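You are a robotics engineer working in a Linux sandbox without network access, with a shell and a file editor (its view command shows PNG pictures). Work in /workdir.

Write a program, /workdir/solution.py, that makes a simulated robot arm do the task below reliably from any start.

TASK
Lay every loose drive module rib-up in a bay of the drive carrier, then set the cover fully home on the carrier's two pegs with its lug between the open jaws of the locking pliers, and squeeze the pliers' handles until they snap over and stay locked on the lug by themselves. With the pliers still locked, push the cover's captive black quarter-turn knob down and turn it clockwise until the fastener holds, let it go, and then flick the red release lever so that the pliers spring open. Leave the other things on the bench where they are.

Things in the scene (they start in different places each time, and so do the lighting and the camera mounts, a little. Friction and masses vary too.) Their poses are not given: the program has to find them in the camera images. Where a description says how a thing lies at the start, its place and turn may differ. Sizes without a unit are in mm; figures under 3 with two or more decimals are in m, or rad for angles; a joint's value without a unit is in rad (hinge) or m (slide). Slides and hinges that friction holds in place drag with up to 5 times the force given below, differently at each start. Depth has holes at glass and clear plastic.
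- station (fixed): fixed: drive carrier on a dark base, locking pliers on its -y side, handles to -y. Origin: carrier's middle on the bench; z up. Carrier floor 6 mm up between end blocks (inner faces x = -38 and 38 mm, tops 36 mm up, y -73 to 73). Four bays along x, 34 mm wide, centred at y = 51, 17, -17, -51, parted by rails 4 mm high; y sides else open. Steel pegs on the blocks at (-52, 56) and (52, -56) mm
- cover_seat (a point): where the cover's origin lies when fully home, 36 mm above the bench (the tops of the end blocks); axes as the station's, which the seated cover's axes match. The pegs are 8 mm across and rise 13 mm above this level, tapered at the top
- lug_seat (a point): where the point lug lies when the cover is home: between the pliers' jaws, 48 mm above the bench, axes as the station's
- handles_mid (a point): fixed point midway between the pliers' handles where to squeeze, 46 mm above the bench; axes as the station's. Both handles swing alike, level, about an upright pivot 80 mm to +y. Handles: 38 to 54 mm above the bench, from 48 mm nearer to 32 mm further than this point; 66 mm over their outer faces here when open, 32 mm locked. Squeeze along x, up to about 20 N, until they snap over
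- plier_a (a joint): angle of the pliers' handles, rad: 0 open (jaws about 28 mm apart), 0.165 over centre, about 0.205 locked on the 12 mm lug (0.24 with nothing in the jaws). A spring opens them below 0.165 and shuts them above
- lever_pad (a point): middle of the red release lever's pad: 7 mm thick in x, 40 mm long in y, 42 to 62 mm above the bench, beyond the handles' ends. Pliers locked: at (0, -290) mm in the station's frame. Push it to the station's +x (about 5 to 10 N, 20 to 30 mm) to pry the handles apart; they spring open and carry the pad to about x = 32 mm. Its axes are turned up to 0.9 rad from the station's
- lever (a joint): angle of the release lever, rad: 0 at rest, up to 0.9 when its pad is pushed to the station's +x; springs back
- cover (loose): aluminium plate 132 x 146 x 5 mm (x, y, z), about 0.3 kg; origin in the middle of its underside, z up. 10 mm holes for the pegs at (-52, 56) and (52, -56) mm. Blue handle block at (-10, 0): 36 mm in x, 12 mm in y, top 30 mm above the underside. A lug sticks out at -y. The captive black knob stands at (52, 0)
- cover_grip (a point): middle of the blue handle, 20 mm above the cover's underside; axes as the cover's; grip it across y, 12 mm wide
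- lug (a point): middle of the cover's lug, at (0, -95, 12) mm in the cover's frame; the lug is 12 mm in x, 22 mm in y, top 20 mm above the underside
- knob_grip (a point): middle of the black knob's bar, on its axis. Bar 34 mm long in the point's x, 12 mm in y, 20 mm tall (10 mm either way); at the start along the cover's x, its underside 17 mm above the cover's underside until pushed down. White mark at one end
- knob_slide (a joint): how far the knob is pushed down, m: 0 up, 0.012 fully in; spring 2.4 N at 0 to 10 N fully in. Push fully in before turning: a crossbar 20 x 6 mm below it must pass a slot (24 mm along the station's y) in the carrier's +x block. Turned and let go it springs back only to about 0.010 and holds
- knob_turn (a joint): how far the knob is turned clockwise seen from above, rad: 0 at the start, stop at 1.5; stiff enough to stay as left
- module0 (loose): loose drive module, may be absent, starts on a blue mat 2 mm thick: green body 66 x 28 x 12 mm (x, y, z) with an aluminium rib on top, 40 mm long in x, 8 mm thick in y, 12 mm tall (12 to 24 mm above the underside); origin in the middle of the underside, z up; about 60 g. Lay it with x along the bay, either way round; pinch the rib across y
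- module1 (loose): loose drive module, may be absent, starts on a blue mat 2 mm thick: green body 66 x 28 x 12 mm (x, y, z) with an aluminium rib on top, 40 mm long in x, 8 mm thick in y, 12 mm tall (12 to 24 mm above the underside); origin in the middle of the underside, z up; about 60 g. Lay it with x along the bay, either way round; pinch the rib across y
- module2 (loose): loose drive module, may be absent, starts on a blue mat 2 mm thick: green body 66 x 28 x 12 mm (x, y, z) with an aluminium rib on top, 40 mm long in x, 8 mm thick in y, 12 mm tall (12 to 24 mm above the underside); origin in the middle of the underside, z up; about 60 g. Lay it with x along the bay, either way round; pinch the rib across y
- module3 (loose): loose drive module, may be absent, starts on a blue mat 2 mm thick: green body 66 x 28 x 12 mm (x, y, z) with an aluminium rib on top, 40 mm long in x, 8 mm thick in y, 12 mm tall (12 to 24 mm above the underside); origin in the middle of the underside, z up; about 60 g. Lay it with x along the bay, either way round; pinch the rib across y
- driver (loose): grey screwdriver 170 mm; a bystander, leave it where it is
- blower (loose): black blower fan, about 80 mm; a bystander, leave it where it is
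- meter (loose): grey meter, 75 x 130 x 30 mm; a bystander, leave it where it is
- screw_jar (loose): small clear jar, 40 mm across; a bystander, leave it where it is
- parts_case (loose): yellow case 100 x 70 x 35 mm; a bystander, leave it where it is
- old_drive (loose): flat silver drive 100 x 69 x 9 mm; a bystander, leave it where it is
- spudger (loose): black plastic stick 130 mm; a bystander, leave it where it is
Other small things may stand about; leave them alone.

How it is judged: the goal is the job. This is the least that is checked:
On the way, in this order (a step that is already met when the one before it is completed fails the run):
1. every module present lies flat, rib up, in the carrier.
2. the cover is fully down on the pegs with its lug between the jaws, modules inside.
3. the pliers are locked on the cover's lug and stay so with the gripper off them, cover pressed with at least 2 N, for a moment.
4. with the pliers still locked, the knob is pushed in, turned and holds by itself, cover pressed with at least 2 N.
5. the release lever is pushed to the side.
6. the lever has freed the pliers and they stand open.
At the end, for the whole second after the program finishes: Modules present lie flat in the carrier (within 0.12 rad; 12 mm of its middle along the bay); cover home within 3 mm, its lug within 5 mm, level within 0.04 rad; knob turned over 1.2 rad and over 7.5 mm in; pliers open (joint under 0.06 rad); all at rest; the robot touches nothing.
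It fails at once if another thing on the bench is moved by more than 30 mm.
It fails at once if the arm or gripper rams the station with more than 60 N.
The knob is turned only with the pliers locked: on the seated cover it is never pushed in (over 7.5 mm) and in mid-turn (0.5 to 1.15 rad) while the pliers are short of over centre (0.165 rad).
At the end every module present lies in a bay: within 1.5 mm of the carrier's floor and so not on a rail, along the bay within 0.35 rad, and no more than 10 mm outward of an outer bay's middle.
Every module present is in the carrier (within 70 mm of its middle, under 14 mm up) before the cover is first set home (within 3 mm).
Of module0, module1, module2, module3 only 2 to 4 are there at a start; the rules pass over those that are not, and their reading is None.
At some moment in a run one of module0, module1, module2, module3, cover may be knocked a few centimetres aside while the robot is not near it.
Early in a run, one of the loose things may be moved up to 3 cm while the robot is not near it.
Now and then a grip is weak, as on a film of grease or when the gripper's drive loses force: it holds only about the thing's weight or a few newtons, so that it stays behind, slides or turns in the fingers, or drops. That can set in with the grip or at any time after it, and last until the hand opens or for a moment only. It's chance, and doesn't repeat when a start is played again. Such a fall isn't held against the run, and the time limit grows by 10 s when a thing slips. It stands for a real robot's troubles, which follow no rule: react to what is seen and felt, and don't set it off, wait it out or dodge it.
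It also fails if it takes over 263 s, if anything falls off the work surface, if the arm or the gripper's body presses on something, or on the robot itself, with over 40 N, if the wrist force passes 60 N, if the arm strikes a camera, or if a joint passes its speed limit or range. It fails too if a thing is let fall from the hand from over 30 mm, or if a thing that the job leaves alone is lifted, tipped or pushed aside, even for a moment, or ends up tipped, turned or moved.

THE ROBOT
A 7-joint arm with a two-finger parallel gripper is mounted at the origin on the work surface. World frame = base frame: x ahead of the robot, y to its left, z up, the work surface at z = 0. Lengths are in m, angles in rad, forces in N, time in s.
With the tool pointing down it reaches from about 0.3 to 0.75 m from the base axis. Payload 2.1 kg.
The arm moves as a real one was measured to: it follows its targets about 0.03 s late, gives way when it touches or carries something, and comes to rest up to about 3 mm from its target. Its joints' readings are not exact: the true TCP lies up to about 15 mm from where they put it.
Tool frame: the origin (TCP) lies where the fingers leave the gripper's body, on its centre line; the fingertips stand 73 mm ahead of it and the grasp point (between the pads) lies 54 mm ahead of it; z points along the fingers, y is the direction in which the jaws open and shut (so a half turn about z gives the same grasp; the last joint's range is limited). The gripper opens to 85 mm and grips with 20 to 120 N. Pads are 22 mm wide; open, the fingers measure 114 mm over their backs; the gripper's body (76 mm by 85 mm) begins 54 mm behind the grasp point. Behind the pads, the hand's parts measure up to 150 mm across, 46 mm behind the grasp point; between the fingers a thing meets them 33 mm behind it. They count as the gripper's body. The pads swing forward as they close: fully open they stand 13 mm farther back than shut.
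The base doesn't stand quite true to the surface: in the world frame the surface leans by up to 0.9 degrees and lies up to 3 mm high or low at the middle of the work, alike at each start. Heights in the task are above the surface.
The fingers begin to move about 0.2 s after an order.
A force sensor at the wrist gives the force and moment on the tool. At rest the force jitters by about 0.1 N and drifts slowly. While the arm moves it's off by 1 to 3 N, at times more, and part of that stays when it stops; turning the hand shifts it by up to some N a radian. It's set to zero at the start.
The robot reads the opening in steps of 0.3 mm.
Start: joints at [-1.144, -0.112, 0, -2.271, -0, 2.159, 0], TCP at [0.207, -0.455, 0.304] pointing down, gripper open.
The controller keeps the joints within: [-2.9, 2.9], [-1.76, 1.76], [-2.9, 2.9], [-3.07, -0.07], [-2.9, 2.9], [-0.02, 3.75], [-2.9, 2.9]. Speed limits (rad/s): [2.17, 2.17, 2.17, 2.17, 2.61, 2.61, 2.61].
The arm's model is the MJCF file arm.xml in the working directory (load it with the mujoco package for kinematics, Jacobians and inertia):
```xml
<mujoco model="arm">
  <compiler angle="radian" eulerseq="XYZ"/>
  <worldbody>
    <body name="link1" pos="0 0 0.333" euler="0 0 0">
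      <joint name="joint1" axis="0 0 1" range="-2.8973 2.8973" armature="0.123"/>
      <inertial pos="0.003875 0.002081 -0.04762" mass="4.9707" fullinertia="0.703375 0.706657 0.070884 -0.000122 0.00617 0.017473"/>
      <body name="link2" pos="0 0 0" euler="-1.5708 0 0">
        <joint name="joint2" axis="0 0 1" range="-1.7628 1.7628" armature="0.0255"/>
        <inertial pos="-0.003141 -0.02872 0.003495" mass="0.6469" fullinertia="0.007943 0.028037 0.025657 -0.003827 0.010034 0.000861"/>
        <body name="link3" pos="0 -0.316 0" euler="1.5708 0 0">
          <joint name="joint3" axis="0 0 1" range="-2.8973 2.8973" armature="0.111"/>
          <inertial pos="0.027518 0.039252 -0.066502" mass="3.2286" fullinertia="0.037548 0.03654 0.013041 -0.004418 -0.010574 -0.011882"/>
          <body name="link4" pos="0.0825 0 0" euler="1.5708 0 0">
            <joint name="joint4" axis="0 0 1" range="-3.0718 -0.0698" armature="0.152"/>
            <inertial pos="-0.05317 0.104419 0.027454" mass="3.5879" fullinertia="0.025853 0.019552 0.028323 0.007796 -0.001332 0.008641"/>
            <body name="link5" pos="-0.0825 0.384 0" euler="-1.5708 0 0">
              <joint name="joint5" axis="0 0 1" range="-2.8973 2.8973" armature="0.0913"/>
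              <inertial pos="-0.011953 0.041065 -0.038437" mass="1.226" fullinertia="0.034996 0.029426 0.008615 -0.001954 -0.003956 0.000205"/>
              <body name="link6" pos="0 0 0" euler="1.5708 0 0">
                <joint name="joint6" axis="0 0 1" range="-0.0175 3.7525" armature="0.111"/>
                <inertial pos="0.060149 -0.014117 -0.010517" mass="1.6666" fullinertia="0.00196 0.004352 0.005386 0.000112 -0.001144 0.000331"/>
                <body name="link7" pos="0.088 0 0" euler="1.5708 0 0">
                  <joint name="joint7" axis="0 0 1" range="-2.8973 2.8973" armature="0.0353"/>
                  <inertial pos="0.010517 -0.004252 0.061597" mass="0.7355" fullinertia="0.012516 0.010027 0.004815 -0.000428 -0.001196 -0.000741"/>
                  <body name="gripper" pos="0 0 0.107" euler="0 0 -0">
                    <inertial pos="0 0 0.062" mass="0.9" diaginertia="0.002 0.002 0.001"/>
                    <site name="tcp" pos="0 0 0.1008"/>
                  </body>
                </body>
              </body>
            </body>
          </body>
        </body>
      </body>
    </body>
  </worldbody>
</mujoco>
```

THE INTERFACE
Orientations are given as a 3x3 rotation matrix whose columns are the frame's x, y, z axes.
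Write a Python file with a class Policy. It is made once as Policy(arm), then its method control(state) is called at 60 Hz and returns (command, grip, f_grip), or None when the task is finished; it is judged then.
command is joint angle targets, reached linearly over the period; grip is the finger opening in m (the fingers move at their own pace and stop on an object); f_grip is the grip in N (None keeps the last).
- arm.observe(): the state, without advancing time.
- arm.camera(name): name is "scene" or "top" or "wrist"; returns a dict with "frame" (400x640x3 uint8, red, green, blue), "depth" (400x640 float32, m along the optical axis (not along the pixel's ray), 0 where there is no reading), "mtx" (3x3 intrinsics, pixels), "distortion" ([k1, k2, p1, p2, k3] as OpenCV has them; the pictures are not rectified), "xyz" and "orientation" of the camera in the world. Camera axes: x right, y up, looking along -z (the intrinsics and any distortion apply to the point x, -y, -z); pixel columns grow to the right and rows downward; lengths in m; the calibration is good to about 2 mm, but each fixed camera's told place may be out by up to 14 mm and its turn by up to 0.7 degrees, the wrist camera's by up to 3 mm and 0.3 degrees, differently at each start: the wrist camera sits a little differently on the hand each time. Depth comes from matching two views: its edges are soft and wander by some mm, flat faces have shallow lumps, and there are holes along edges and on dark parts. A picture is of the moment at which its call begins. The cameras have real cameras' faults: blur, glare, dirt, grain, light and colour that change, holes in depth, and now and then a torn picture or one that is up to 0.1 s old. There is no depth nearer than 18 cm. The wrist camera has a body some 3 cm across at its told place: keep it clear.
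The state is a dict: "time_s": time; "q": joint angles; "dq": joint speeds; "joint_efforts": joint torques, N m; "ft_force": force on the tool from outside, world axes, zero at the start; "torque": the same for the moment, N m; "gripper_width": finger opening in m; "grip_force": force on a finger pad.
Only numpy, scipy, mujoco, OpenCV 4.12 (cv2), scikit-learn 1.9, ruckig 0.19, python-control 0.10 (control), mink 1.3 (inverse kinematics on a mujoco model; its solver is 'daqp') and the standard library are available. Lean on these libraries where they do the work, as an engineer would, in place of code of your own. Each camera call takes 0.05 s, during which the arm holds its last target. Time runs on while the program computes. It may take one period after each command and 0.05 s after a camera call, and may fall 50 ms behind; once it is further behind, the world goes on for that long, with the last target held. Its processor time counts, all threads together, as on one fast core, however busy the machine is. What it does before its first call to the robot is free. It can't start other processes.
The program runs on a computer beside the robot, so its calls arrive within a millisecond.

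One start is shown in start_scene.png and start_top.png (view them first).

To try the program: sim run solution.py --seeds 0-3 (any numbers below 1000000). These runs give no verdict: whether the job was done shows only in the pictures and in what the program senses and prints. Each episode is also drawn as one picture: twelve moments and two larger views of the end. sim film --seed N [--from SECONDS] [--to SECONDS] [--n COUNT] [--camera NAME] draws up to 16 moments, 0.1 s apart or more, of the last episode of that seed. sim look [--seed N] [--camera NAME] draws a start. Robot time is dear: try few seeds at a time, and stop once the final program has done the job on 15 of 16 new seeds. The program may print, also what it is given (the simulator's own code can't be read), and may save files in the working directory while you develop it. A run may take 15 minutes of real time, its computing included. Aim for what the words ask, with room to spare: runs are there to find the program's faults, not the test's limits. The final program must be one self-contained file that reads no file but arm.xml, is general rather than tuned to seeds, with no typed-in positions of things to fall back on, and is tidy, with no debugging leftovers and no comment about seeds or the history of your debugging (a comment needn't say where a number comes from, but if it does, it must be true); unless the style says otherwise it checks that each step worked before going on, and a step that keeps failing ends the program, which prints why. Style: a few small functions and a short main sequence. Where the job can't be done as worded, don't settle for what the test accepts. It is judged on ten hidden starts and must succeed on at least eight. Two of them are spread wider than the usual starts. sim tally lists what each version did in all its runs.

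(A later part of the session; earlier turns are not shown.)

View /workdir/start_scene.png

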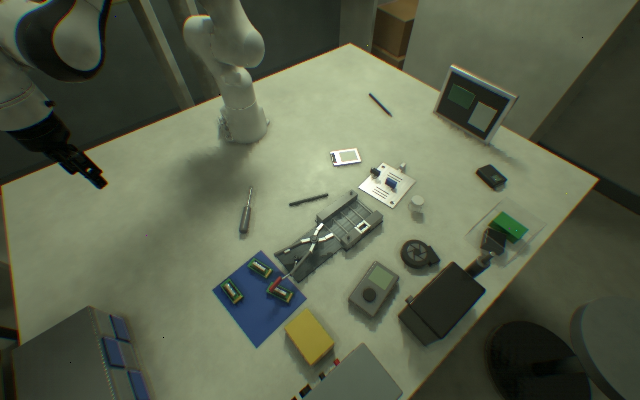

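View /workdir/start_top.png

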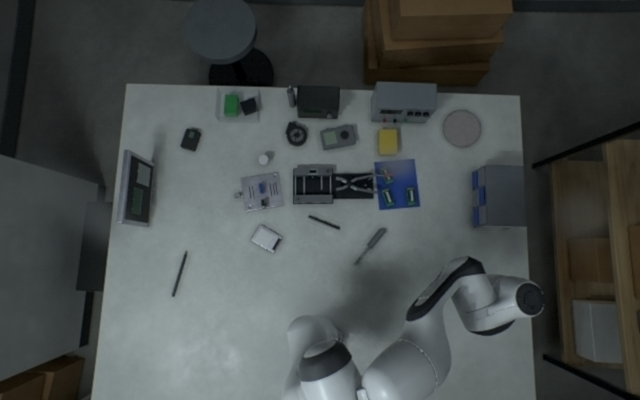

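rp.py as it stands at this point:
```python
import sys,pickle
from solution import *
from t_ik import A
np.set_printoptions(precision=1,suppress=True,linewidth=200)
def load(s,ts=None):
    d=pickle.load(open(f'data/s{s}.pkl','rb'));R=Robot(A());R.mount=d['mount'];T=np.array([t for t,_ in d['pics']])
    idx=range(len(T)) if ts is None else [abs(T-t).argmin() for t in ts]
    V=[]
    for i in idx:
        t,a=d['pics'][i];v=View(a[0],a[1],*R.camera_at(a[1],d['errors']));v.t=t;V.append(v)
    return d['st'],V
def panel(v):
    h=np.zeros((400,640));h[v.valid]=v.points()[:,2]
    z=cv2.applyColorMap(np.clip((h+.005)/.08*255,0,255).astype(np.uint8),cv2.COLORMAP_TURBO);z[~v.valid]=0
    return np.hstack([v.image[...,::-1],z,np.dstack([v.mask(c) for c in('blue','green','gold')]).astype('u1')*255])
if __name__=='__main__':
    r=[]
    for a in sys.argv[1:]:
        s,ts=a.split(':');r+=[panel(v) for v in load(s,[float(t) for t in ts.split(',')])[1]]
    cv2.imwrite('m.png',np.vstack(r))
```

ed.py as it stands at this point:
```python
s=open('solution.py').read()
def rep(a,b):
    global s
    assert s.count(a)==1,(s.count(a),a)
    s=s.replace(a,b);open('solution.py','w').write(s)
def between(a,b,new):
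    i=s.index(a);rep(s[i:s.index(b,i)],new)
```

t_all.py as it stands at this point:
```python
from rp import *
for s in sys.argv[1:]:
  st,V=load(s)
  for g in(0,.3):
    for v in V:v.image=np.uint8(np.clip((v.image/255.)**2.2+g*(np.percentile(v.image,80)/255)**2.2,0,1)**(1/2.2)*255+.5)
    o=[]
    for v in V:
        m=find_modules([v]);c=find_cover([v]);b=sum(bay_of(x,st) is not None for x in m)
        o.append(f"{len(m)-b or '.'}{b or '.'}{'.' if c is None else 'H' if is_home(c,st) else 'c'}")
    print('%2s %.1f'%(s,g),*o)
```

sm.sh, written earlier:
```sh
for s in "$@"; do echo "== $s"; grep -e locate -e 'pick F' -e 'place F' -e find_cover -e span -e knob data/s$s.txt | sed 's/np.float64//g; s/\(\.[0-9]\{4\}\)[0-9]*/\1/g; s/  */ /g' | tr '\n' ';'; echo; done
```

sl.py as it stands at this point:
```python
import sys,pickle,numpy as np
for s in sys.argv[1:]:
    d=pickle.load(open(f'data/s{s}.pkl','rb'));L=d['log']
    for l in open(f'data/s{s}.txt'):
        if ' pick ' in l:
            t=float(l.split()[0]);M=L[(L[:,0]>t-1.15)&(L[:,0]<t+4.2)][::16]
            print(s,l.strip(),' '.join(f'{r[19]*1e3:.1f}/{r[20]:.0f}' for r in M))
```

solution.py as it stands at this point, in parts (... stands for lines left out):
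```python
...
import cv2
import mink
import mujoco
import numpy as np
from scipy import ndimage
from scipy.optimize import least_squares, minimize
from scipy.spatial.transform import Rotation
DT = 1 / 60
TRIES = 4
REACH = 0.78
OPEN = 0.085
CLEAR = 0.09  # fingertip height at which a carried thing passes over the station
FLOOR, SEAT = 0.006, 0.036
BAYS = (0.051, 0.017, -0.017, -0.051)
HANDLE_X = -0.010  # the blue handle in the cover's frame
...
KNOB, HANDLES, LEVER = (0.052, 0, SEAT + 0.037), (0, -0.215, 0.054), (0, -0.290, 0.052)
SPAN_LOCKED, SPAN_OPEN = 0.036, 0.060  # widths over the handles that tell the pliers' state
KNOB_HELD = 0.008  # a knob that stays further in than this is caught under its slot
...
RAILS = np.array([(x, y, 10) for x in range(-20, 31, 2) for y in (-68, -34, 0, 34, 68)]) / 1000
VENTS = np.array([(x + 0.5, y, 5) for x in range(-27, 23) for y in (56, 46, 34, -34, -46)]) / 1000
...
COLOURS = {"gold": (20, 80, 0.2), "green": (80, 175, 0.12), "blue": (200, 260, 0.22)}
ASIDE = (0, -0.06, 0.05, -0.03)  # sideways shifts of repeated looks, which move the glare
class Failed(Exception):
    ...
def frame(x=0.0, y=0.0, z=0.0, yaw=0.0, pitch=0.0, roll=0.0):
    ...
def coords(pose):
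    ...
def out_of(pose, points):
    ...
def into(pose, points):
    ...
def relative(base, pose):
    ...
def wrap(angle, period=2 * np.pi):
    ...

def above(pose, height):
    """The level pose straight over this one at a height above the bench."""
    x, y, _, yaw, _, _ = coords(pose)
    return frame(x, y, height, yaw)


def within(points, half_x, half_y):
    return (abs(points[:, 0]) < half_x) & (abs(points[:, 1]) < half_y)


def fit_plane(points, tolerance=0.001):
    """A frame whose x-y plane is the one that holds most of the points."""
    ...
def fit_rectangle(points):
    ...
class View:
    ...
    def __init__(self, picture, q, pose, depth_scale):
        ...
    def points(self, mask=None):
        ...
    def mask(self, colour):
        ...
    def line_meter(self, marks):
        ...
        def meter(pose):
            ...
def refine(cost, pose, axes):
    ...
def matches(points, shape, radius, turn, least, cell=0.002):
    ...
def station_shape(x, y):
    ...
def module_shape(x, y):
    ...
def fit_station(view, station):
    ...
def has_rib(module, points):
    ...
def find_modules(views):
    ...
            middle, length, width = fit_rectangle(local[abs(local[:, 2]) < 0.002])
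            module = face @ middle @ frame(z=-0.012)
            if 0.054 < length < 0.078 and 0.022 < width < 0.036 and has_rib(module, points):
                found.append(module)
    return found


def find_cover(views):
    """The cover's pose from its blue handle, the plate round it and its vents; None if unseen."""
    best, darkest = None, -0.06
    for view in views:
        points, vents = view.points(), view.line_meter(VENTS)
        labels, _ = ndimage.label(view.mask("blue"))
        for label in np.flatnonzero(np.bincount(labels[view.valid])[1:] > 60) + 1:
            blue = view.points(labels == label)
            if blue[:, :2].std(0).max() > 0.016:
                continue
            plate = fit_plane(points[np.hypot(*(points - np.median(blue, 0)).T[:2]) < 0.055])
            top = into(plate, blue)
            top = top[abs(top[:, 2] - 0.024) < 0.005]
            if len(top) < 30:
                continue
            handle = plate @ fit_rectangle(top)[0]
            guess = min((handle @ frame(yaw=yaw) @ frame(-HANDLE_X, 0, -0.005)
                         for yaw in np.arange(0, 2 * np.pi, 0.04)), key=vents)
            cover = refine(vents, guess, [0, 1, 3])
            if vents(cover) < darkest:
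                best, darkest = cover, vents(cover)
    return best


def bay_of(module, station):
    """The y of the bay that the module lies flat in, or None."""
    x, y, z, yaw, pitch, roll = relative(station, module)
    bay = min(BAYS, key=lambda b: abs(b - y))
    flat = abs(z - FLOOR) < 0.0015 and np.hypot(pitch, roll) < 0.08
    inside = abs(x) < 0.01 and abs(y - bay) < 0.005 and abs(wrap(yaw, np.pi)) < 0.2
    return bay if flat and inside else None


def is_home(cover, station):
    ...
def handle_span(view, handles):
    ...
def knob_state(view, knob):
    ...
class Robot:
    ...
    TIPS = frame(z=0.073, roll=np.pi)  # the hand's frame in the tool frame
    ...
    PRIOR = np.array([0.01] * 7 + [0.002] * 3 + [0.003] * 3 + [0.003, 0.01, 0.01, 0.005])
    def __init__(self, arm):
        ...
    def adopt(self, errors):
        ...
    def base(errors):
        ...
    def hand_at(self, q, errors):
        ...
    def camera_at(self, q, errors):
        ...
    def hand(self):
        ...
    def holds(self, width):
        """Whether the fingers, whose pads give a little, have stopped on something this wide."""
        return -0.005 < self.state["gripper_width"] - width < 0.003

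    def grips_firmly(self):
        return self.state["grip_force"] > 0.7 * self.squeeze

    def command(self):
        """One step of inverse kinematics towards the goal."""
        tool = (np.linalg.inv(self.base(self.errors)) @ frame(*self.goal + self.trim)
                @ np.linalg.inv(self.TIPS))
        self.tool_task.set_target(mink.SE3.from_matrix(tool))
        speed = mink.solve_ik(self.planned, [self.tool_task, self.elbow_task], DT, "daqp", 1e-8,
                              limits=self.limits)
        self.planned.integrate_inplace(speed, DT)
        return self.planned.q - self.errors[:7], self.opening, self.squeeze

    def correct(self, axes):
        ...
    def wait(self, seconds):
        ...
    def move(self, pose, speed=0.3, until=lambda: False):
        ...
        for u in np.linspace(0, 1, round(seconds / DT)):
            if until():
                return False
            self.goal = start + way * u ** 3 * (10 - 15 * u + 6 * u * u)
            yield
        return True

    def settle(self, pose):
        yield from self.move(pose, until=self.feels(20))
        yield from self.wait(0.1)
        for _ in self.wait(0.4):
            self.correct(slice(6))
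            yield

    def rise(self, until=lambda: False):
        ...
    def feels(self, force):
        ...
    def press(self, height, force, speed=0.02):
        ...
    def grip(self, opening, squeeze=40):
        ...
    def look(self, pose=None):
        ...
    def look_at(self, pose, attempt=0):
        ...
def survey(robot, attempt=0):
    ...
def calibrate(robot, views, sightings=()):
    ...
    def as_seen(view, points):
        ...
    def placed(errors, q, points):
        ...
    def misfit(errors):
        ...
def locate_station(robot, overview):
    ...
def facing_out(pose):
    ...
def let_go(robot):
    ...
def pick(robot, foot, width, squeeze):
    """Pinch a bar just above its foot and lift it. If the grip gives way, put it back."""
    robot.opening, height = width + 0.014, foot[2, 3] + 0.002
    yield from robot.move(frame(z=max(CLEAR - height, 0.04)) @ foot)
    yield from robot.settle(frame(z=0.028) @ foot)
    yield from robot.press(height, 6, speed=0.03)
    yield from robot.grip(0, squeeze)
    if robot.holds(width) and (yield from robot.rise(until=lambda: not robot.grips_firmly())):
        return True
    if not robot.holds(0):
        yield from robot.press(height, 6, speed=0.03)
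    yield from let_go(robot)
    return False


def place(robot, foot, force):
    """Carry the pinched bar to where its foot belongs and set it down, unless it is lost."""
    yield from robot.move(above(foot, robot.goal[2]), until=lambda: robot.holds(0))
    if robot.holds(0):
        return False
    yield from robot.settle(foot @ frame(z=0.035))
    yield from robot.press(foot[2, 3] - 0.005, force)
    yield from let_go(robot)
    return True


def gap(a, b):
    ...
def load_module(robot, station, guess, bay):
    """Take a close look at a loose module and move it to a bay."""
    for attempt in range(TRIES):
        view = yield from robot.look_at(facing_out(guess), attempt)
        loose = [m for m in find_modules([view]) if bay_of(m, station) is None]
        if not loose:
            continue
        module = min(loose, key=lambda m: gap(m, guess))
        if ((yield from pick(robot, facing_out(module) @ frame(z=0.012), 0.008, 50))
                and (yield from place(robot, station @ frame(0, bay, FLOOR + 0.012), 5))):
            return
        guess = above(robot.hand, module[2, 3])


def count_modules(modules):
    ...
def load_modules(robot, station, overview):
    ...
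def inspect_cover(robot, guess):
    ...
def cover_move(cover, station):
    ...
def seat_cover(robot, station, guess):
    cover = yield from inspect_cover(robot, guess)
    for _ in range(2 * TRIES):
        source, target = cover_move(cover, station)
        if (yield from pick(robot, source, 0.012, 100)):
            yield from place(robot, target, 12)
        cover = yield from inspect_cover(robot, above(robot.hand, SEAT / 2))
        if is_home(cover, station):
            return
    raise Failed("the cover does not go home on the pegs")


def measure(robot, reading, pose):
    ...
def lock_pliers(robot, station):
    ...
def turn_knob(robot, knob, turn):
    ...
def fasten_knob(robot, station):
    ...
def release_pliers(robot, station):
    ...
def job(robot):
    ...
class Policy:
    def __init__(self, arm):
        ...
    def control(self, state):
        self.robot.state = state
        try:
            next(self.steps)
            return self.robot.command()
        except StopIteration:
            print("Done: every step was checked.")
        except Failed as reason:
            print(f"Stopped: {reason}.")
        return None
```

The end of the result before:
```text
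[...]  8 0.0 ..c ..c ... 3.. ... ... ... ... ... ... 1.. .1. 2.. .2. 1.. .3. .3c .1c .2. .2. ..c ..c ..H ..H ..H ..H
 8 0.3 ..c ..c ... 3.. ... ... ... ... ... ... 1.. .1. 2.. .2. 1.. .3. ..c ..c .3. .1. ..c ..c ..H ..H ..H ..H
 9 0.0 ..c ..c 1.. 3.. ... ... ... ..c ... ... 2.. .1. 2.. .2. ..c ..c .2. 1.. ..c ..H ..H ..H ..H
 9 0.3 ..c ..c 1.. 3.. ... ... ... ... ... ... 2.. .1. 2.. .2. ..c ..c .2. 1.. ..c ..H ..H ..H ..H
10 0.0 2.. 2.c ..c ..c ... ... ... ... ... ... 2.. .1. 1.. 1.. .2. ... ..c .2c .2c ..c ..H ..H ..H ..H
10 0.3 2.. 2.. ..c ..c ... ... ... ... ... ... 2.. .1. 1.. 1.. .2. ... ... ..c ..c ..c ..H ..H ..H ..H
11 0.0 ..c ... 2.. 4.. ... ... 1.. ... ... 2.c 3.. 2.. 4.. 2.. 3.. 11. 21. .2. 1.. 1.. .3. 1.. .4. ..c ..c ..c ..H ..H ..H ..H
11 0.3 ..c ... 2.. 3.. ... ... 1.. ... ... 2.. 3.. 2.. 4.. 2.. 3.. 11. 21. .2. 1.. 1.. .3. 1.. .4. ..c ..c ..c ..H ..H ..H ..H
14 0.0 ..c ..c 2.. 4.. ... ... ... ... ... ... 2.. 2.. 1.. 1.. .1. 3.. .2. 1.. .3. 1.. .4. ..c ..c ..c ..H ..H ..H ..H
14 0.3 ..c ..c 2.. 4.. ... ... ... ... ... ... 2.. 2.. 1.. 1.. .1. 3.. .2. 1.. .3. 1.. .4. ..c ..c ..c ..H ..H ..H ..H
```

```bash
cd /workdir; cat > t_cov.py <<'E'
from rp import *
import solution,inspect
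src=inspect.getsource(find_cover).replace("            if vents(cover) <","            SC.append((vents(cover),*fit_rectangle(top)[1:],cover,len(top)))\n            if vents(cover) <");solution.SC=SC=[];exec(src,solution.__dict__)
T=[];F=[]
for s in sys.argv[1:]:
    st,V=load(s)
    true=[np.array(l.split('[')[1].split(']')[0].split(),float)/1e3 for l in open(f'data/s{s}.txt') if 'find_cover [' in l]
    for v in V:
        SC.clear();solution.find_cover([v])
        for sc,l,w,c,n in SC:
            r=relative(st,c);ok=any(np.hypot(*(r-t)[:2])<.06 and abs(wrap(r[3]-t[3]))<.3 for t in true)
            (T if ok else F).append([sc*100,l*1e3,w*1e3,n,int(s),v.t,*r[:3]*1e3,v.pose[2,3]*1e3])
T=np.array(T);F=np.array(F);print(len(T),np.percentile(T[:,:4],[0,2,10,50,90,98,100],axis=0));print(np.percentile(T[T[:,-1]<350,:4],[0,2,10,50,90,98,100],axis=0));print(F[F[:,0].argsort()][:18])
E
python t_cov.py 0 1 2 3 4 5 6 7 8 9 10 11 14
```

```text
125 [[ -59.    11.4    0.5   32. ]
 [ -56.5   19.2    1.    53.8]
 [ -51.5   35.4   11.5  278.8]
 [ -30.8   36.4   12.6 1068. ]
 [ -16.1   37.6   16.8 1301.6]
 [ -10.1   38.4   17.6 1365.1]
 [  -4.4   40.2   19.3 1401. ]]
[[ -59.    15.8    0.5   32. ]
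 [ -57.1   23.9    1.    48.6]
 [ -53.6   35.6   12.1  806. ]
 [ -41.    36.4   12.5 1120. ]
 [ -16.8   37.4   16.9 1330. ]
 [ -11.9   38.3   17.7 1370. ]
 [  -4.4   40.2   19.3 1401. ]]
[[ -17.3   25.4    0.9   72.     7.    10.6   15.7  -40.3    0.9  293. ]
 [ -16.7   23.2    4.    92.    14.     2.2  -63.  -666.    -5.1  450.7]
 [ -13.5   40.3   12.6   33.     7.     6.   -11.7 -109.7    0.4  445.8]
 [ -11.2   32.1    2.6   80.    10.    60.6    0.9   32.2    2.1  442.9]
 [ -11.1   35.5    3.2   67.     7.    53.2   -5.9    9.5    0.2  441.6]
 [  -9.5   39.8    2.7   30.     1.    49.2   -8.8 -110.     0.9  272.1]
 [  -9.4   25.4    2.5   36.     2.    49.8   12.3   49.8   -5.1  272.7]
 [  -9.4   42.5    8.8   75.     9.    53.   182.4   -5.5   -5.4  440.7]
 [  -8.7   23.4    5.1   95.    11.     2.2  199.8 -646.5   -4.5  452.7]
 [  -8.6   43.1    9.7   51.     1.    15.3  303.6  327.2   -4.6  266.5]
 [  -8.5   18.8   10.    93.     1.    19.5  234.7 -140.3   -5.   297. ]
 [  -8.    24.7    6.2   44.     1.    18.1  288.2  -87.9   -5.   267.5]
 [  -7.8   21.9    3.4   58.     5.    12.    73.4  188.6   -3.1  267. ]
 [  -7.1    8.7    3.    48.     1.   102.8    0.9 -211.8    0.9  306.5]
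 [  -6.6   12.6    7.1  103.     1.    75.5    1.  -183.     0.9  308.7]
 [  -6.5   19.8    1.6   66.    11.    21.2  -15.5  221.4   -3.   293.9]
 [  -6.5   25.3    5.4   50.     7.     2.2  -49.3  -92.9    0.4  451. ]
 [  -6.3    8.6    4.4   34.     1.     3.8    5.1 -197.5    0.8  450.5]]
```

```bash
cd /workdir; python - <<'E'
from ed import *
between("def find_cover","def bay_of",'''def blue_handles(view):
    """Frames at the foot of each handle-sized blue block that stands on a flat face."""
    points = view.points()
    labels, _ = ndimage.label(view.mask("blue"))
    for label in np.flatnonzero(np.bincount(labels[view.valid])[1:] > 120) + 1:
        blue = view.points(labels == label)
        if blue[:, :2].std(0).max() > 0.016:
            continue
        plate = fit_plane(points[np.hypot(*(points - np.median(blue, 0)).T[:2]) < 0.055])
        top = into(plate, blue)
        top = top[abs(top[:, 2] - 0.024) < 0.005]
        if len(top) > 120:
            middle, length, width = fit_rectangle(top)
            if 0.028 < length < 0.044 and 0.009 < width < 0.022:
                yield plate @ middle


def find_cover(views):
    """The cover's pose from its blue handle and its vents; None if unseen."""
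    best, darkest = None, -0.08
    for view in views:
        vents = view.line_meter(VENTS)
        for handle in blue_handles(view):
            guess = min((handle @ frame(yaw=yaw) @ frame(-HANDLE_X, 0, -0.005)
                         for yaw in np.arange(0, 2 * np.pi, 0.04)), key=vents)
            cover = refine(vents, guess, [0, 1, 3])
            if vents(cover) < darkest:
                best, darkest = cover, vents(cover)
    return best


''')
rep('''            guess = min((handle @ frame(yaw=yaw) @ frame(-HANDLE_X, 0, -0.005)
                         for yaw in np.arange(0, 2 * np.pi, 0.04)), key=vents)
            cover = refine(vents, guess, [0, 1, 3])
            if vents(cover) < darkest:
                best, darkest = cover, vents(cover)
''','''            for way_round in (0, np.pi):
                guess = min((handle @ frame(yaw=way_round + yaw) @ frame(-HANDLE_X, 0, -0.005)
                             for yaw in np.arange(-0.6, 0.6, 0.03)), key=vents)
                cover = refine(vents, guess, [0, 1, 3])
                if vents(cover) < darkest:
                    best, darkest = cover, vents(cover)
''')
rep('''    if not robot.holds(0):
        yield from robot.press(height''','''    robot.report("the grip did not hold")
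    if not robot.holds(0):
        yield from robot.wait(0.3)  # the sudden stop shakes the force reading
        yield from robot.press(height''')
rep('''    if robot.holds(0):
        return False''','''    if robot.holds(0):
        robot.report("the part was dropped on the way")
        return False''')
rep('''    def command(self):''','''    def report(self, news):
        print(f"{self.state['time_s']:.0f} s: {news}")

    def command(self):''')
rep('''gap(m, guess))
''','''gap(m, guess))
        if gap(module, guess) > 0.01:
            robot.report("a module has moved")
''')
rep('''    cover = yield from inspect_cover(robot, guess)
''','''    cover = yield from inspect_cover(robot, guess)
    if guess is not None and gap(cover, guess) > 0.01:
        robot.report("the cover has moved")
''')
rep('print("Done: every step was checked.")','self.robot.report("done")')
rep('print(f"Stopped: {reason}.")','self.robot.report(f"stopped, because {reason}")')
E
python t_all.py 1 5 7 9 10 11 14 | grep ' 0.0'
cat > inject.py <<'E'

# ---- fault injection (test only): knob turned without pushing, then left half turned
_tk=turn_knob;N=[0]
def turn_knob(robot,knob,turn):
    N[0]+=1
    if N[0]==1: turn=1.0
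    elif turn>1 and 'half' not in G: turn=.8;G['half']=1
    yield from _tk(robot,knob,turn)
E
bash flt.sh 9 | grep -v -e printed -e ' id '; bash sm.sh 9; grep -A4 find_mod data/s9.txt | tail -5; tail -22 data/s9.txt
```

```text
 1 0.0 2.. 3.. ... ..c ... ... ..c ... ... ..c 2.. .1c 2.. .2c 1.. .3c .1c ... ..H ..H ..H ..H
 5 0.0 ..c ..c 4.. 3.. ... ... 3.. ... ... 2.. 4.. 11. 2.. .2. 1.. .3. 1.. .4. ..c ..H ..H ..H ..H
 7 0.0 2.. 2.. ..c ..c ... ... ... ... ... ... 2.. .1. 1.. .2. ... .1. .2c ... ..c ..c ..H ..H ..H ..H
 9 0.0 ..c ..c 1.. 3.. ... ... ... ... ... ... 2.. .1. 2.. .2. ..c ..c .2. 1.. ..c ..H ..H ..H ..H
10 0.0 2.. 2.. ..c ..c ... ... ... ... ... ... 2.. .1. 1.. 1.. .2. ... ... .2c .2c ..c ..H ..H ..H ..H
11 0.0 ..c ... 2.. 4.. ... ... 1.. ... ... 2.. 3.. 2.. 4.. 2.. 3.. 11. 21. .2. 1.. 1.. .3. 1.. .4. ..c ..c ..c ..H ..H ..H ..H
14 0.0 ..c ..c 2.. 4.. ... ... ... ... ... ... 2.. 2.. 1.. 1.. .1. 3.. .2. 1.. .3. 1.. .4. ..c ..c ..c ..H ..H ..H ..H
seed 9: ran (165.37 s, 1.9 s of it while the program computed)
  peaks (forces smoothed over 0.04 s; joint_speed as a share of its limit): {'wrist_N': 21.67, 'joint_speed': 0.65}
    28 s: the grip did not hold
    35 s: the grip did not hold
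    42 s: the grip did not hold
    164 s: done
seed 9 drawn, picture: /workdir/pics/film_18_9.png
1 run
== 9
21.7 locate_station [580.7 136. 0. 77.5 0. 0. ];30.2 pick False;37.2 pick False;44.3 pick False;92.8 find_cover [ -168.9 -391.9 -0.2 -2791.9 2. -1. ];96.0 find_cover [ -168.6 -391.6 -0.1 -2789.2 -0.9 0.2];114.1 find_cover [ 1.2 -0.1 35.9 1.9 0.7 1.8];123.6 handle_span 0.0293;132.6 knob_state ((0.9938), (-8.1956e-05));134.3 handle_span 0.0295;145.8 knob_state ((0.8033), (0.0097));147.4 handle_span 0.0296;157.1 knob_state ((1.4678), (0.0097));164.0 handle_span 0.0654;
92.8 find_modules 
        [  0.6 -16.8   6.   -3.5  -8.9   5.4]
        [-0.1 51.   6.   1.8 -4.2  2.9]
        [-0.1 17.1  6.1 -6.3 -6.3  2.5]
92.8 find_cover [ -168.9  -391.9    -0.2 -2791.9     2.     -1. ]
111.2 press [-9.8  0.  43.1  0.7  1.8 -0.5] gz 36.7 F[-5.5 -0.3  9. ] Tz 0.04 w 9.9
112.2 grip [-8.   0.3 44.6  0.6 -1.8  0.2] gz 43.1 F[-0.5  0.9 -0.2] Tz -0.01 w 21.8
113.0 place True
114.1 find_cover [ 1.2 -0.1 35.9  1.9  0.7  1.8]
114.1 seat_cover None
120.0 grip [   -0.1  -214.8    26.8 -1571.5     0.3    -0.7] gz 27.0 F[-0.6 -0.4 -0.4] Tz -0.00 w 84.9
123.6 handle_span 0.02936934526376863
126.8 grip [52.1 -0.  60.3 -0.3 -0.1 -0.1] gz 60.0 F[-0.8  0.4  0.3] Tz 0.02 w 9.6
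128.9 press [  52.     0.1   59.7 -998.7    1.3    2.2] gz 49.0 F[-4.5 -1.8 18. ] Tz 0.05 w 9.6
129.9 grip [  51.8    0.7   60.  -998.7    1.2    2.4] gz 59.7 F[-0.4  0.1 -0.5] Tz 0.01 w 21.5
132.6 knob_state (np.float64(0.9938157521474773), np.float64(-8.19567083670315e-05))
134.3 handle_span 0.029519760625389906
138.2 grip [  51.8    0.3   60.4 -993.8   -0.     0.7] gz 60.1 F[-0.2  0.3  0.1] Tz -0.00 w 9.6
141.0 press [51.6 -0.1 47.7 -0.6 -0.6 -3.8] gz 36.4 F[-5.6  0.3 20.2] Tz -0.02 w 9.6
143.3 grip [  51.6    0.    47.6 -797.8    0.2   -1.9] gz 47.7 F[-0.4  0.2 -0.5] Tz 0.02 w 21.5
145.8 knob_state (np.float64(0.8033579225776974), np.float64(0.009763725488275192))
147.4 handle_span 0.029634873739318637
151.2 grip [  52.2   -0.1   50.5 -803.5   -0.8   -0.1] gz 50.2 F[-0.5  0.   0.6] Tz 0.04 w 9.6
151.6 press [  52.    -0.1   47.9 -803.5   -1.2    0.4] gz 41.2 F[-3.7 -0.8 19.3] Tz 0.06 w 9.6
153.7 grip [   51.6     0.6    48.5 -1480.      1.5     0.3] gz 48.1 F[-0.3 -0.4 -0.3] Tz -0.01 w 21.5
157.1 knob_state (np.float64(1.467810863788988), np.float64(0.009715257552213356))
164.0 handle_span 0.0654188144846567
```

```bash
cd /workdir; python - <<'E'
import pickle
L=pickle.load(open('data/s9.pkl','rb'))['log']
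for t in(27,34,41,48):
    M=L[(L[:,0]>t)&(L[:,0]<t+2.4)][::5];print(' '.join(f'{r[19]*1e3:.1f}/{r[20]:.0f}/z{r[9]*1e3:.0f}' for r in M))
E
sed -n '/^def let_go/,/^def count_mod/p' solution.py; awk 'length>100' solution.py; wc -l solution.py
```

```text
22.1/0/z30 22.1/0/z28 22.1/0/z25 22.1/0/z22 22.1/0/z20 22.1/0/z17 22.1/0/z16 22.1/0/z16 13.6/0/z17 6.2/53/z17 6.2/53/z17 6.2/53/z17 7.6/13/z17 7.9/3/z17 7.9/2/z17 7.9/2/z17 7.9/2/z17 7.9/2/z17 7.9/2/z17 7.9/2/z17 7.9/2/z17 7.9/2/z17 7.9/2/z17 7.9/2/z17 7.9/2/z17 18.7/0/z17 19.8/0/z17 19.8/0/z17 19.8/0/z17
22.1/0/z31 22.1/0/z29 22.1/0/z27 22.1/0/z24 22.1/0/z22 22.1/0/z19 22.1/0/z17 22.1/0/z16 22.1/0/z16 11.0/0/z17 6.2/53/z17 6.2/53/z17 6.2/53/z17 7.1/31/z17 7.1/28/z17 7.1/28/z17 7.1/28/z17 7.1/28/z17 7.1/28/z17 7.1/28/z17 7.1/28/z17 7.1/28/z17 7.1/28/z17 7.1/28/z17 7.1/28/z17 8.5/0/z17 18.7/0/z17 19.0/0/z17 19.0/0/z17
22.1/0/z35 22.1/0/z32 22.1/0/z30 22.1/0/z28 22.1/0/z26 22.1/0/z23 22.1/0/z20 22.1/0/z18 22.1/0/z16 22.1/0/z16 16.1/0/z16 6.2/53/z17 6.2/53/z17 6.2/53/z17 7.4/18/z17 7.4/18/z17 7.4/18/z17 7.4/18/z17 7.4/18/z17 7.4/17/z17 7.4/17/z17 7.4/17/z17 7.4/17/z17 7.4/17/z17 7.4/17/z17 7.4/17/z17 7.4/17/z17 15.8/0/z17 19.2/0/z17
22.1/0/z33 22.1/0/z30 22.1/0/z28 22.1/0/z26 22.1/0/z23 22.1/0/z21 22.1/0/z18 22.1/0/z16 22.1/0/z16 18.4/0/z16 6.5/41/z17 6.2/53/z17 6.2/53/z17 6.2/53/z17 6.2/53/z17 6.2/53/z17 6.2/53/z18 6.2/53/z24 6.2/53/z35 6.2/53/z50 6.2/53/z64 6.2/53/z76 6.2/53/z85 6.2/53/z90 6.2/53/z91 6.2/53/z90 6.2/53/z90 6.2/53/z90 6.2/53/z90
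def let_go(robot):
    """Stop pressing, open the fingers a little and rise."""
    yield from robot.move(frame(*robot.goal[:2], robot.hand[2, 3], *robot.goal[3:]))
    yield from robot.grip(robot.state["gripper_width"] + 0.012)
    yield from robot.rise()


def pick(robot, foot, width, squeeze):
    """Pinch a bar just above its foot and lift it. If the grip gives way, put it back."""
    robot.opening, height = width + 0.014, foot[2, 3] + 0.002
    yield from robot.move(frame(z=max(CLEAR - height, 0.04)) @ foot)
    yield from robot.settle(frame(z=0.028) @ foot)
    yield from robot.press(height, 6, speed=0.03)
    yield from robot.grip(0, squeeze)
    if robot.holds(width) and (yield from robot.rise(until=lambda: not robot.grips_firmly())):
        return True
    robot.report("the grip did not hold")
    if not robot.holds(0):
        yield from robot.wait(0.3)  # the sudden stop shakes the force reading
        yield from robot.press(height, 6, speed=0.03)
    yield from let_go(robot)
    return False


def place(robot, foot, force):
    """Carry the pinched bar to where its foot belongs and set it down, unless it is lost."""
    yield from robot.move(above(foot, robot.goal[2]), until=lambda: robot.holds(0))
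    if robot.holds(0):
        robot.report("the part was dropped on the way")
        return False
    yield from robot.settle(foot @ frame(z=0.035))
    yield from robot.press(foot[2, 3] - 0.005, force)
    yield from let_go(robot)
    return True


def gap(a, b):
    return np.linalg.norm(a[:2, 3] - b[:2, 3])


def load_module(robot, station, guess, bay):
    """Take a close look at a loose module and move it to a bay."""
    for attempt in range(TRIES):
        view = yield from robot.look_at(facing_out(guess), attempt)
        loose = [m for m in find_modules([view]) if bay_of(m, station) is None]
        if not loose:
            continue
        module = min(loose, key=lambda m: gap(m, guess))
        if gap(module, guess) > 0.01:
            robot.report("a module has moved")
        if ((yield from pick(robot, facing_out(module) @ frame(z=0.012), 0.008, 50))
                and (yield from place(robot, station @ frame(0, bay, FLOOR + 0.012), 5))):
            return
        guess = above(robot.hand, module[2, 3])


def count_modules(modules):
721 solution.py
```

```bash
cd /workdir; python - <<'E'
from ed import *
g='''def gap(a, b):
    return np.linalg.norm(a[:2, 3] - b[:2, 3])


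'''
rep(g,'');rep("def within(",g+"def within(")
rep("    def settle(self, pose):\n",'    def settle(self, pose):\n        """Go to a pose precisely, stopping short if something is in the way."""\n')
E
sed -n '1,42p;285,425p' solution.py; md5sum solution.py; sim run solution.py --seeds 100-107 | tee f1.txt | grep -v printed
```

```text
"""Load the drive carrier, seat and clamp its cover, fasten the knob and release the pliers.

The arm first calibrates itself from wrist pictures of the bench and the carrier. From then on
poses are 4x4 matrices in the bench frame (z = 0 on the surface), in m and rad. The hand's frame
has its origin between the shut fingertips, z up and y across the jaws. Steps that take time
are generators that yield once per control period.
"""
import cv2
import mink
import mujoco
import numpy as np
from scipy import ndimage
from scipy.optimize import least_squares, minimize
from scipy.spatial.transform import Rotation

DT = 1 / 60
TRIES = 4
REACH = 0.78
OPEN = 0.085
CLEAR = 0.09  # fingertip height at which a carried thing passes over the station
FLOOR, SEAT = 0.006, 0.036
BAYS = (0.051, 0.017, -0.017, -0.051)
HANDLE_X = -0.010  # the blue handle in the cover's frame
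# In the station's frame: the top of the knob at rest, the top of the pliers' handles
# where they are squeezed, and the locked pliers' lever pad.
KNOB, HANDLES, LEVER = (0.052, 0, SEAT + 0.037), (0, -0.215, 0.054), (0, -0.290, 0.052)
SPAN_LOCKED, SPAN_OPEN = 0.036, 0.060  # widths over the handles that tell the pliers' state
KNOB_HELD = 0.008  # a knob that stays further in than this is caught under its slot
# Points along the carrier's bright rails and along the cover's dark vents.
RAILS = np.array([(x, y, 10) for x in range(-20, 31, 2) for y in (-68, -34, 0, 34, 68)]) / 1000
VENTS = np.array([(x + 0.5, y, 5) for x in range(-27, 23) for y in (56, 46, 34, -34, -46)]) / 1000
# Range of hue in degrees, and least saturation.
COLOURS = {"gold": (20, 80, 0.2), "green": (80, 175, 0.12), "blue": (200, 260, 0.22)}
ASIDE = (0, -0.06, 0.05, -0.03)  # sideways shifts of repeated looks, which move the glare


class Failed(Exception):
    """A step could not be done."""


# ---------------------------------------------------------------- geometry

    return 2 * np.percentile(abs(x), 95) if len(x) > 30 else None


def knob_state(view, knob):
    """How far the knob is turned and pushed in from its top's rest pose; None if unseen."""
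    local = into(knob, view.points())
    bar = local[within(local, 0.022, 0.022) & (abs(local[:, 2] + 0.005) < 0.011)]
    if len(bar) < 100:
        return None
    top = np.percentile(bar[:, 2], 65)
    middle, length, width = fit_rectangle(bar[abs(bar[:, 2] - top) < 0.002])
    turn = 0.75 + wrap(-coords(middle)[3] - 0.75, np.pi)
    return (turn, -top) if length > 1.6 * width else None


# ---------------------------------------------------------------- the arm

class Robot:
    """Calibrated kinematics, and the motions that the steps are made of."""

    TIPS = frame(z=0.073, roll=np.pi)  # the hand's frame in the tool frame
    # Expected size of the calibrated errors: 7 joint offsets, 6 of the camera's mount,
    # the bench's height and two leans, and the scale of depth.
    PRIOR = np.array([0.01] * 7 + [0.002] * 3 + [0.003] * 3 + [0.003, 0.01, 0.01, 0.005])

    def __init__(self, arm):
        model = mujoco.MjModel.from_xml_path("arm.xml")
        self.planned, self.scratch = mink.Configuration(model), mink.Configuration(model)
        self.tool_task = mink.FrameTask("tcp", "site", 1.0, 0.3)
        self.elbow_task = mink.PostureTask(model, 0.003 * np.eye(7)[2], gain=0.1)
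        self.elbow_task.set_target(np.zeros(7))
        self.limits = [mink.ConfigurationLimit(model, min_distance_from_limits=0.06),
                       mink.VelocityLimit(model, {f"joint{i + 1}": 1.7 for i in range(7)})]
        self.arm, self.errors = arm, np.zeros(len(self.PRIOR))
        picture, self.state = arm.camera("wrist"), arm.observe()
        camera = frame(*picture["xyz"])
        camera[:3, :3] = picture["orientation"]
        self.mount = np.linalg.inv(self.hand_at(self.state["q"], self.errors)) @ camera
        self.opening, self.squeeze = OPEN, 40
        self.adopt(self.errors)

    def adopt(self, errors):
        """Take on a calibration without moving."""
        self.errors, self.trim = errors, np.zeros(6)
        self.planned.update(self.state["q"] + errors[:7])
        self.goal = coords(self.hand)

    @staticmethod
    def base(errors):
        return frame(z=errors[13], pitch=errors[14], roll=errors[15])

    def hand_at(self, q, errors):
        self.scratch.update(q + errors[:7])
        tool = self.scratch.get_transform_frame_to_world("tcp", "site").as_matrix()
        return self.base(errors) @ tool @ self.TIPS

    def camera_at(self, q, errors):
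        """The wrist camera's pose and depth scale."""
        return self.hand_at(q, errors) @ self.mount @ frame(*errors[7:13]), 1 + errors[16]

    @property
    def hand(self):
        return self.hand_at(self.state["q"], self.errors)

    def holds(self, width):
        """Whether the fingers, whose pads give a little, have stopped on something this wide."""
        return -0.005 < self.state["gripper_width"] - width < 0.003

    def grips_firmly(self):
        return self.state["grip_force"] > 0.7 * self.squeeze

    def report(self, news):
        print(f"{self.state['time_s']:.0f} s: {news}")

    def command(self):
        """One step of inverse kinematics towards the goal."""
        tool = (np.linalg.inv(self.base(self.errors)) @ frame(*self.goal + self.trim)
                @ np.linalg.inv(self.TIPS))
        self.tool_task.set_target(mink.SE3.from_matrix(tool))
        speed = mink.solve_ik(self.planned, [self.tool_task, self.elbow_task], DT, "daqp", 1e-8,
                              limits=self.limits)
        self.planned.integrate_inplace(speed, DT)
        return self.planned.q - self.errors[:7], self.opening, self.squeeze

    def correct(self, axes):
        """Integrate away what friction and load leave of the hand's error."""
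        error = wrap(self.goal - coords(self.hand))
        self.trim[axes] += 0.08 * error[axes]
        bound = np.repeat([0.004, 0.02], 3)
        self.trim = np.clip(self.trim, -bound, bound)

    def wait(self, seconds):
        for _ in range(round(seconds / DT)):
            yield

    def move(self, pose, speed=0.3, until=lambda: False):
        """Move in a straight line, turning the way joint 7 can; tell whether it got there."""
        start, end = self.goal, coords(pose)
        bearing = np.arctan2(end[1], end[0])
        end[3] = bearing + wrap(end[3] - bearing)
        way = end - start
        twist = way[3] - bearing + np.arctan2(start[1], start[0])
        distance, angle = np.linalg.norm(way[:3]), max(np.linalg.norm(way[3:]), abs(twist))
        seconds = 0.3 + max(distance / speed, 2.2 * distance ** 0.5, angle / 0.75)
        for u in np.linspace(0, 1, round(seconds / DT)):
            if until():
                return False
            self.goal = start + way * u ** 3 * (10 - 15 * u + 6 * u * u)
            yield
        return True

    def settle(self, pose):
        """Go to a pose precisely, stopping short if something is in the way."""
        yield from self.move(pose, until=self.feels(20))
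        yield from self.wait(0.1)
        for _ in self.wait(0.4):
            self.correct(slice(6))
            yield

    def rise(self, until=lambda: False):
        pose = above(frame(*self.goal), max(CLEAR, self.goal[2] + 0.04))
        return (yield from self.move(pose, until=until))

    def feels(self, force):
        """A test of whether the wrist force has changed by this much from now."""
        rest = self.state["ft_force"]
        return lambda: np.linalg.norm(self.state["ft_force"] - rest) > force

    def press(self, height, force, speed=0.02):
        """Lower the fingertips to a height, or until something pushes back with the force."""
        rest = self.state["ft_force"][2]
        while self.goal[2] > height and self.state["ft_force"][2] - rest < force:
            self.goal[2] -= speed * DT
            if self.state["ft_force"][2] - rest < 2:
                self.correct([0, 1, 3])
            yield

    def grip(self, opening, squeeze=40):
        """Work the fingers and wait for them to stop."""
        self.opening, self.squeeze = opening, squeeze
        yield from self.wait(0.3)
cbb9a3bdcd0844a9fae8a586c79ca780  solution.py
seed 100: ran (176.39 s, 1.79 s of it while the program computed)
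  peaks (forces smoothed over 0.04 s; joint_speed as a share of its limit): {'wrist_N': 36.78, 'joint_speed': 0.86}
    83 s: the part was dropped on the way
    98 s: the part was dropped on the way
    114 s: the part was dropped on the way
    175 s: done
seed 101: ran (132.09 s, 1.39 s of it while the program computed)
  peaks (forces smoothed over 0.04 s; joint_speed as a share of its limit): {'wrist_N': 19.51, 'joint_speed': 0.65}
    54 s: a module has moved
    58 s: the grip did not hold
    88 s: the grip did not hold
    131 s: done
seed 102: ran (132.25 s, 1.5 s of it while the program computed)
  peaks (forces smoothed over 0.04 s; joint_speed as a share of its limit): {'wrist_N': 19.87, 'joint_speed': 0.66}
    38 s: a module has moved
    131 s: done
seed 103: ran (132.37 s, 2.31 s of it while the program computed)
  peaks (forces smoothed over 0.04 s; joint_speed as a share of its limit): {'wrist_N': 19.49, 'joint_speed': 0.65}
    38 s: a module has moved
    42 s: the grip did not hold
    49 s: the grip did not hold
    131 s: done
seed 104: ran (127.98 s, 2.18 s of it while the program computed)
  peaks (forces smoothed over 0.04 s; joint_speed as a share of its limit): {'wrist_N': 19.61, 'joint_speed': 0.7}
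    38 s: a module has moved
    41 s: the grip did not hold
    127 s: done
seed 105: ran (114.32 s, 1.32 s of it while the program computed)
  peaks (forces smoothed over 0.04 s; joint_speed as a share of its limit): {'wrist_N': 18.78, 'joint_speed': 0.62}
    38 s: a module has moved
    113 s: done
seed 106: ran (125.76 s, 1.41 s of it while the program computed)
  peaks (forces smoothed over 0.04 s; joint_speed as a share of its limit): {'wrist_N': 19.21, 'joint_speed': 0.65}
    64 s: a module has moved
    124 s: done
seed 107: ran (127.75 s, 1.5 s of it while the program computed)
  peaks (forces smoothed over 0.04 s; joint_speed as a share of its limit): {'wrist_N': 19.77, 'joint_speed': 0.66}
    126 s: done
seed 100 drawn, picture: /workdir/pics/film_26_100.png
seed 101 drawn, picture: /workdir/pics/film_26_101.png
seed 102 drawn, picture: /workdir/pics/film_26_102.png
seed 103 drawn, picture: /workdir/pics/film_26_103.png
seed 104 drawn, picture: /workdir/pics/film_26_104.png
seed 105 drawn, picture: /workdir/pics/film_26_105.png
seed 106 drawn, picture: /workdir/pics/film_26_106.png
seed 107 drawn, picture: /workdir/pics/film_26_107.png
8 run
```

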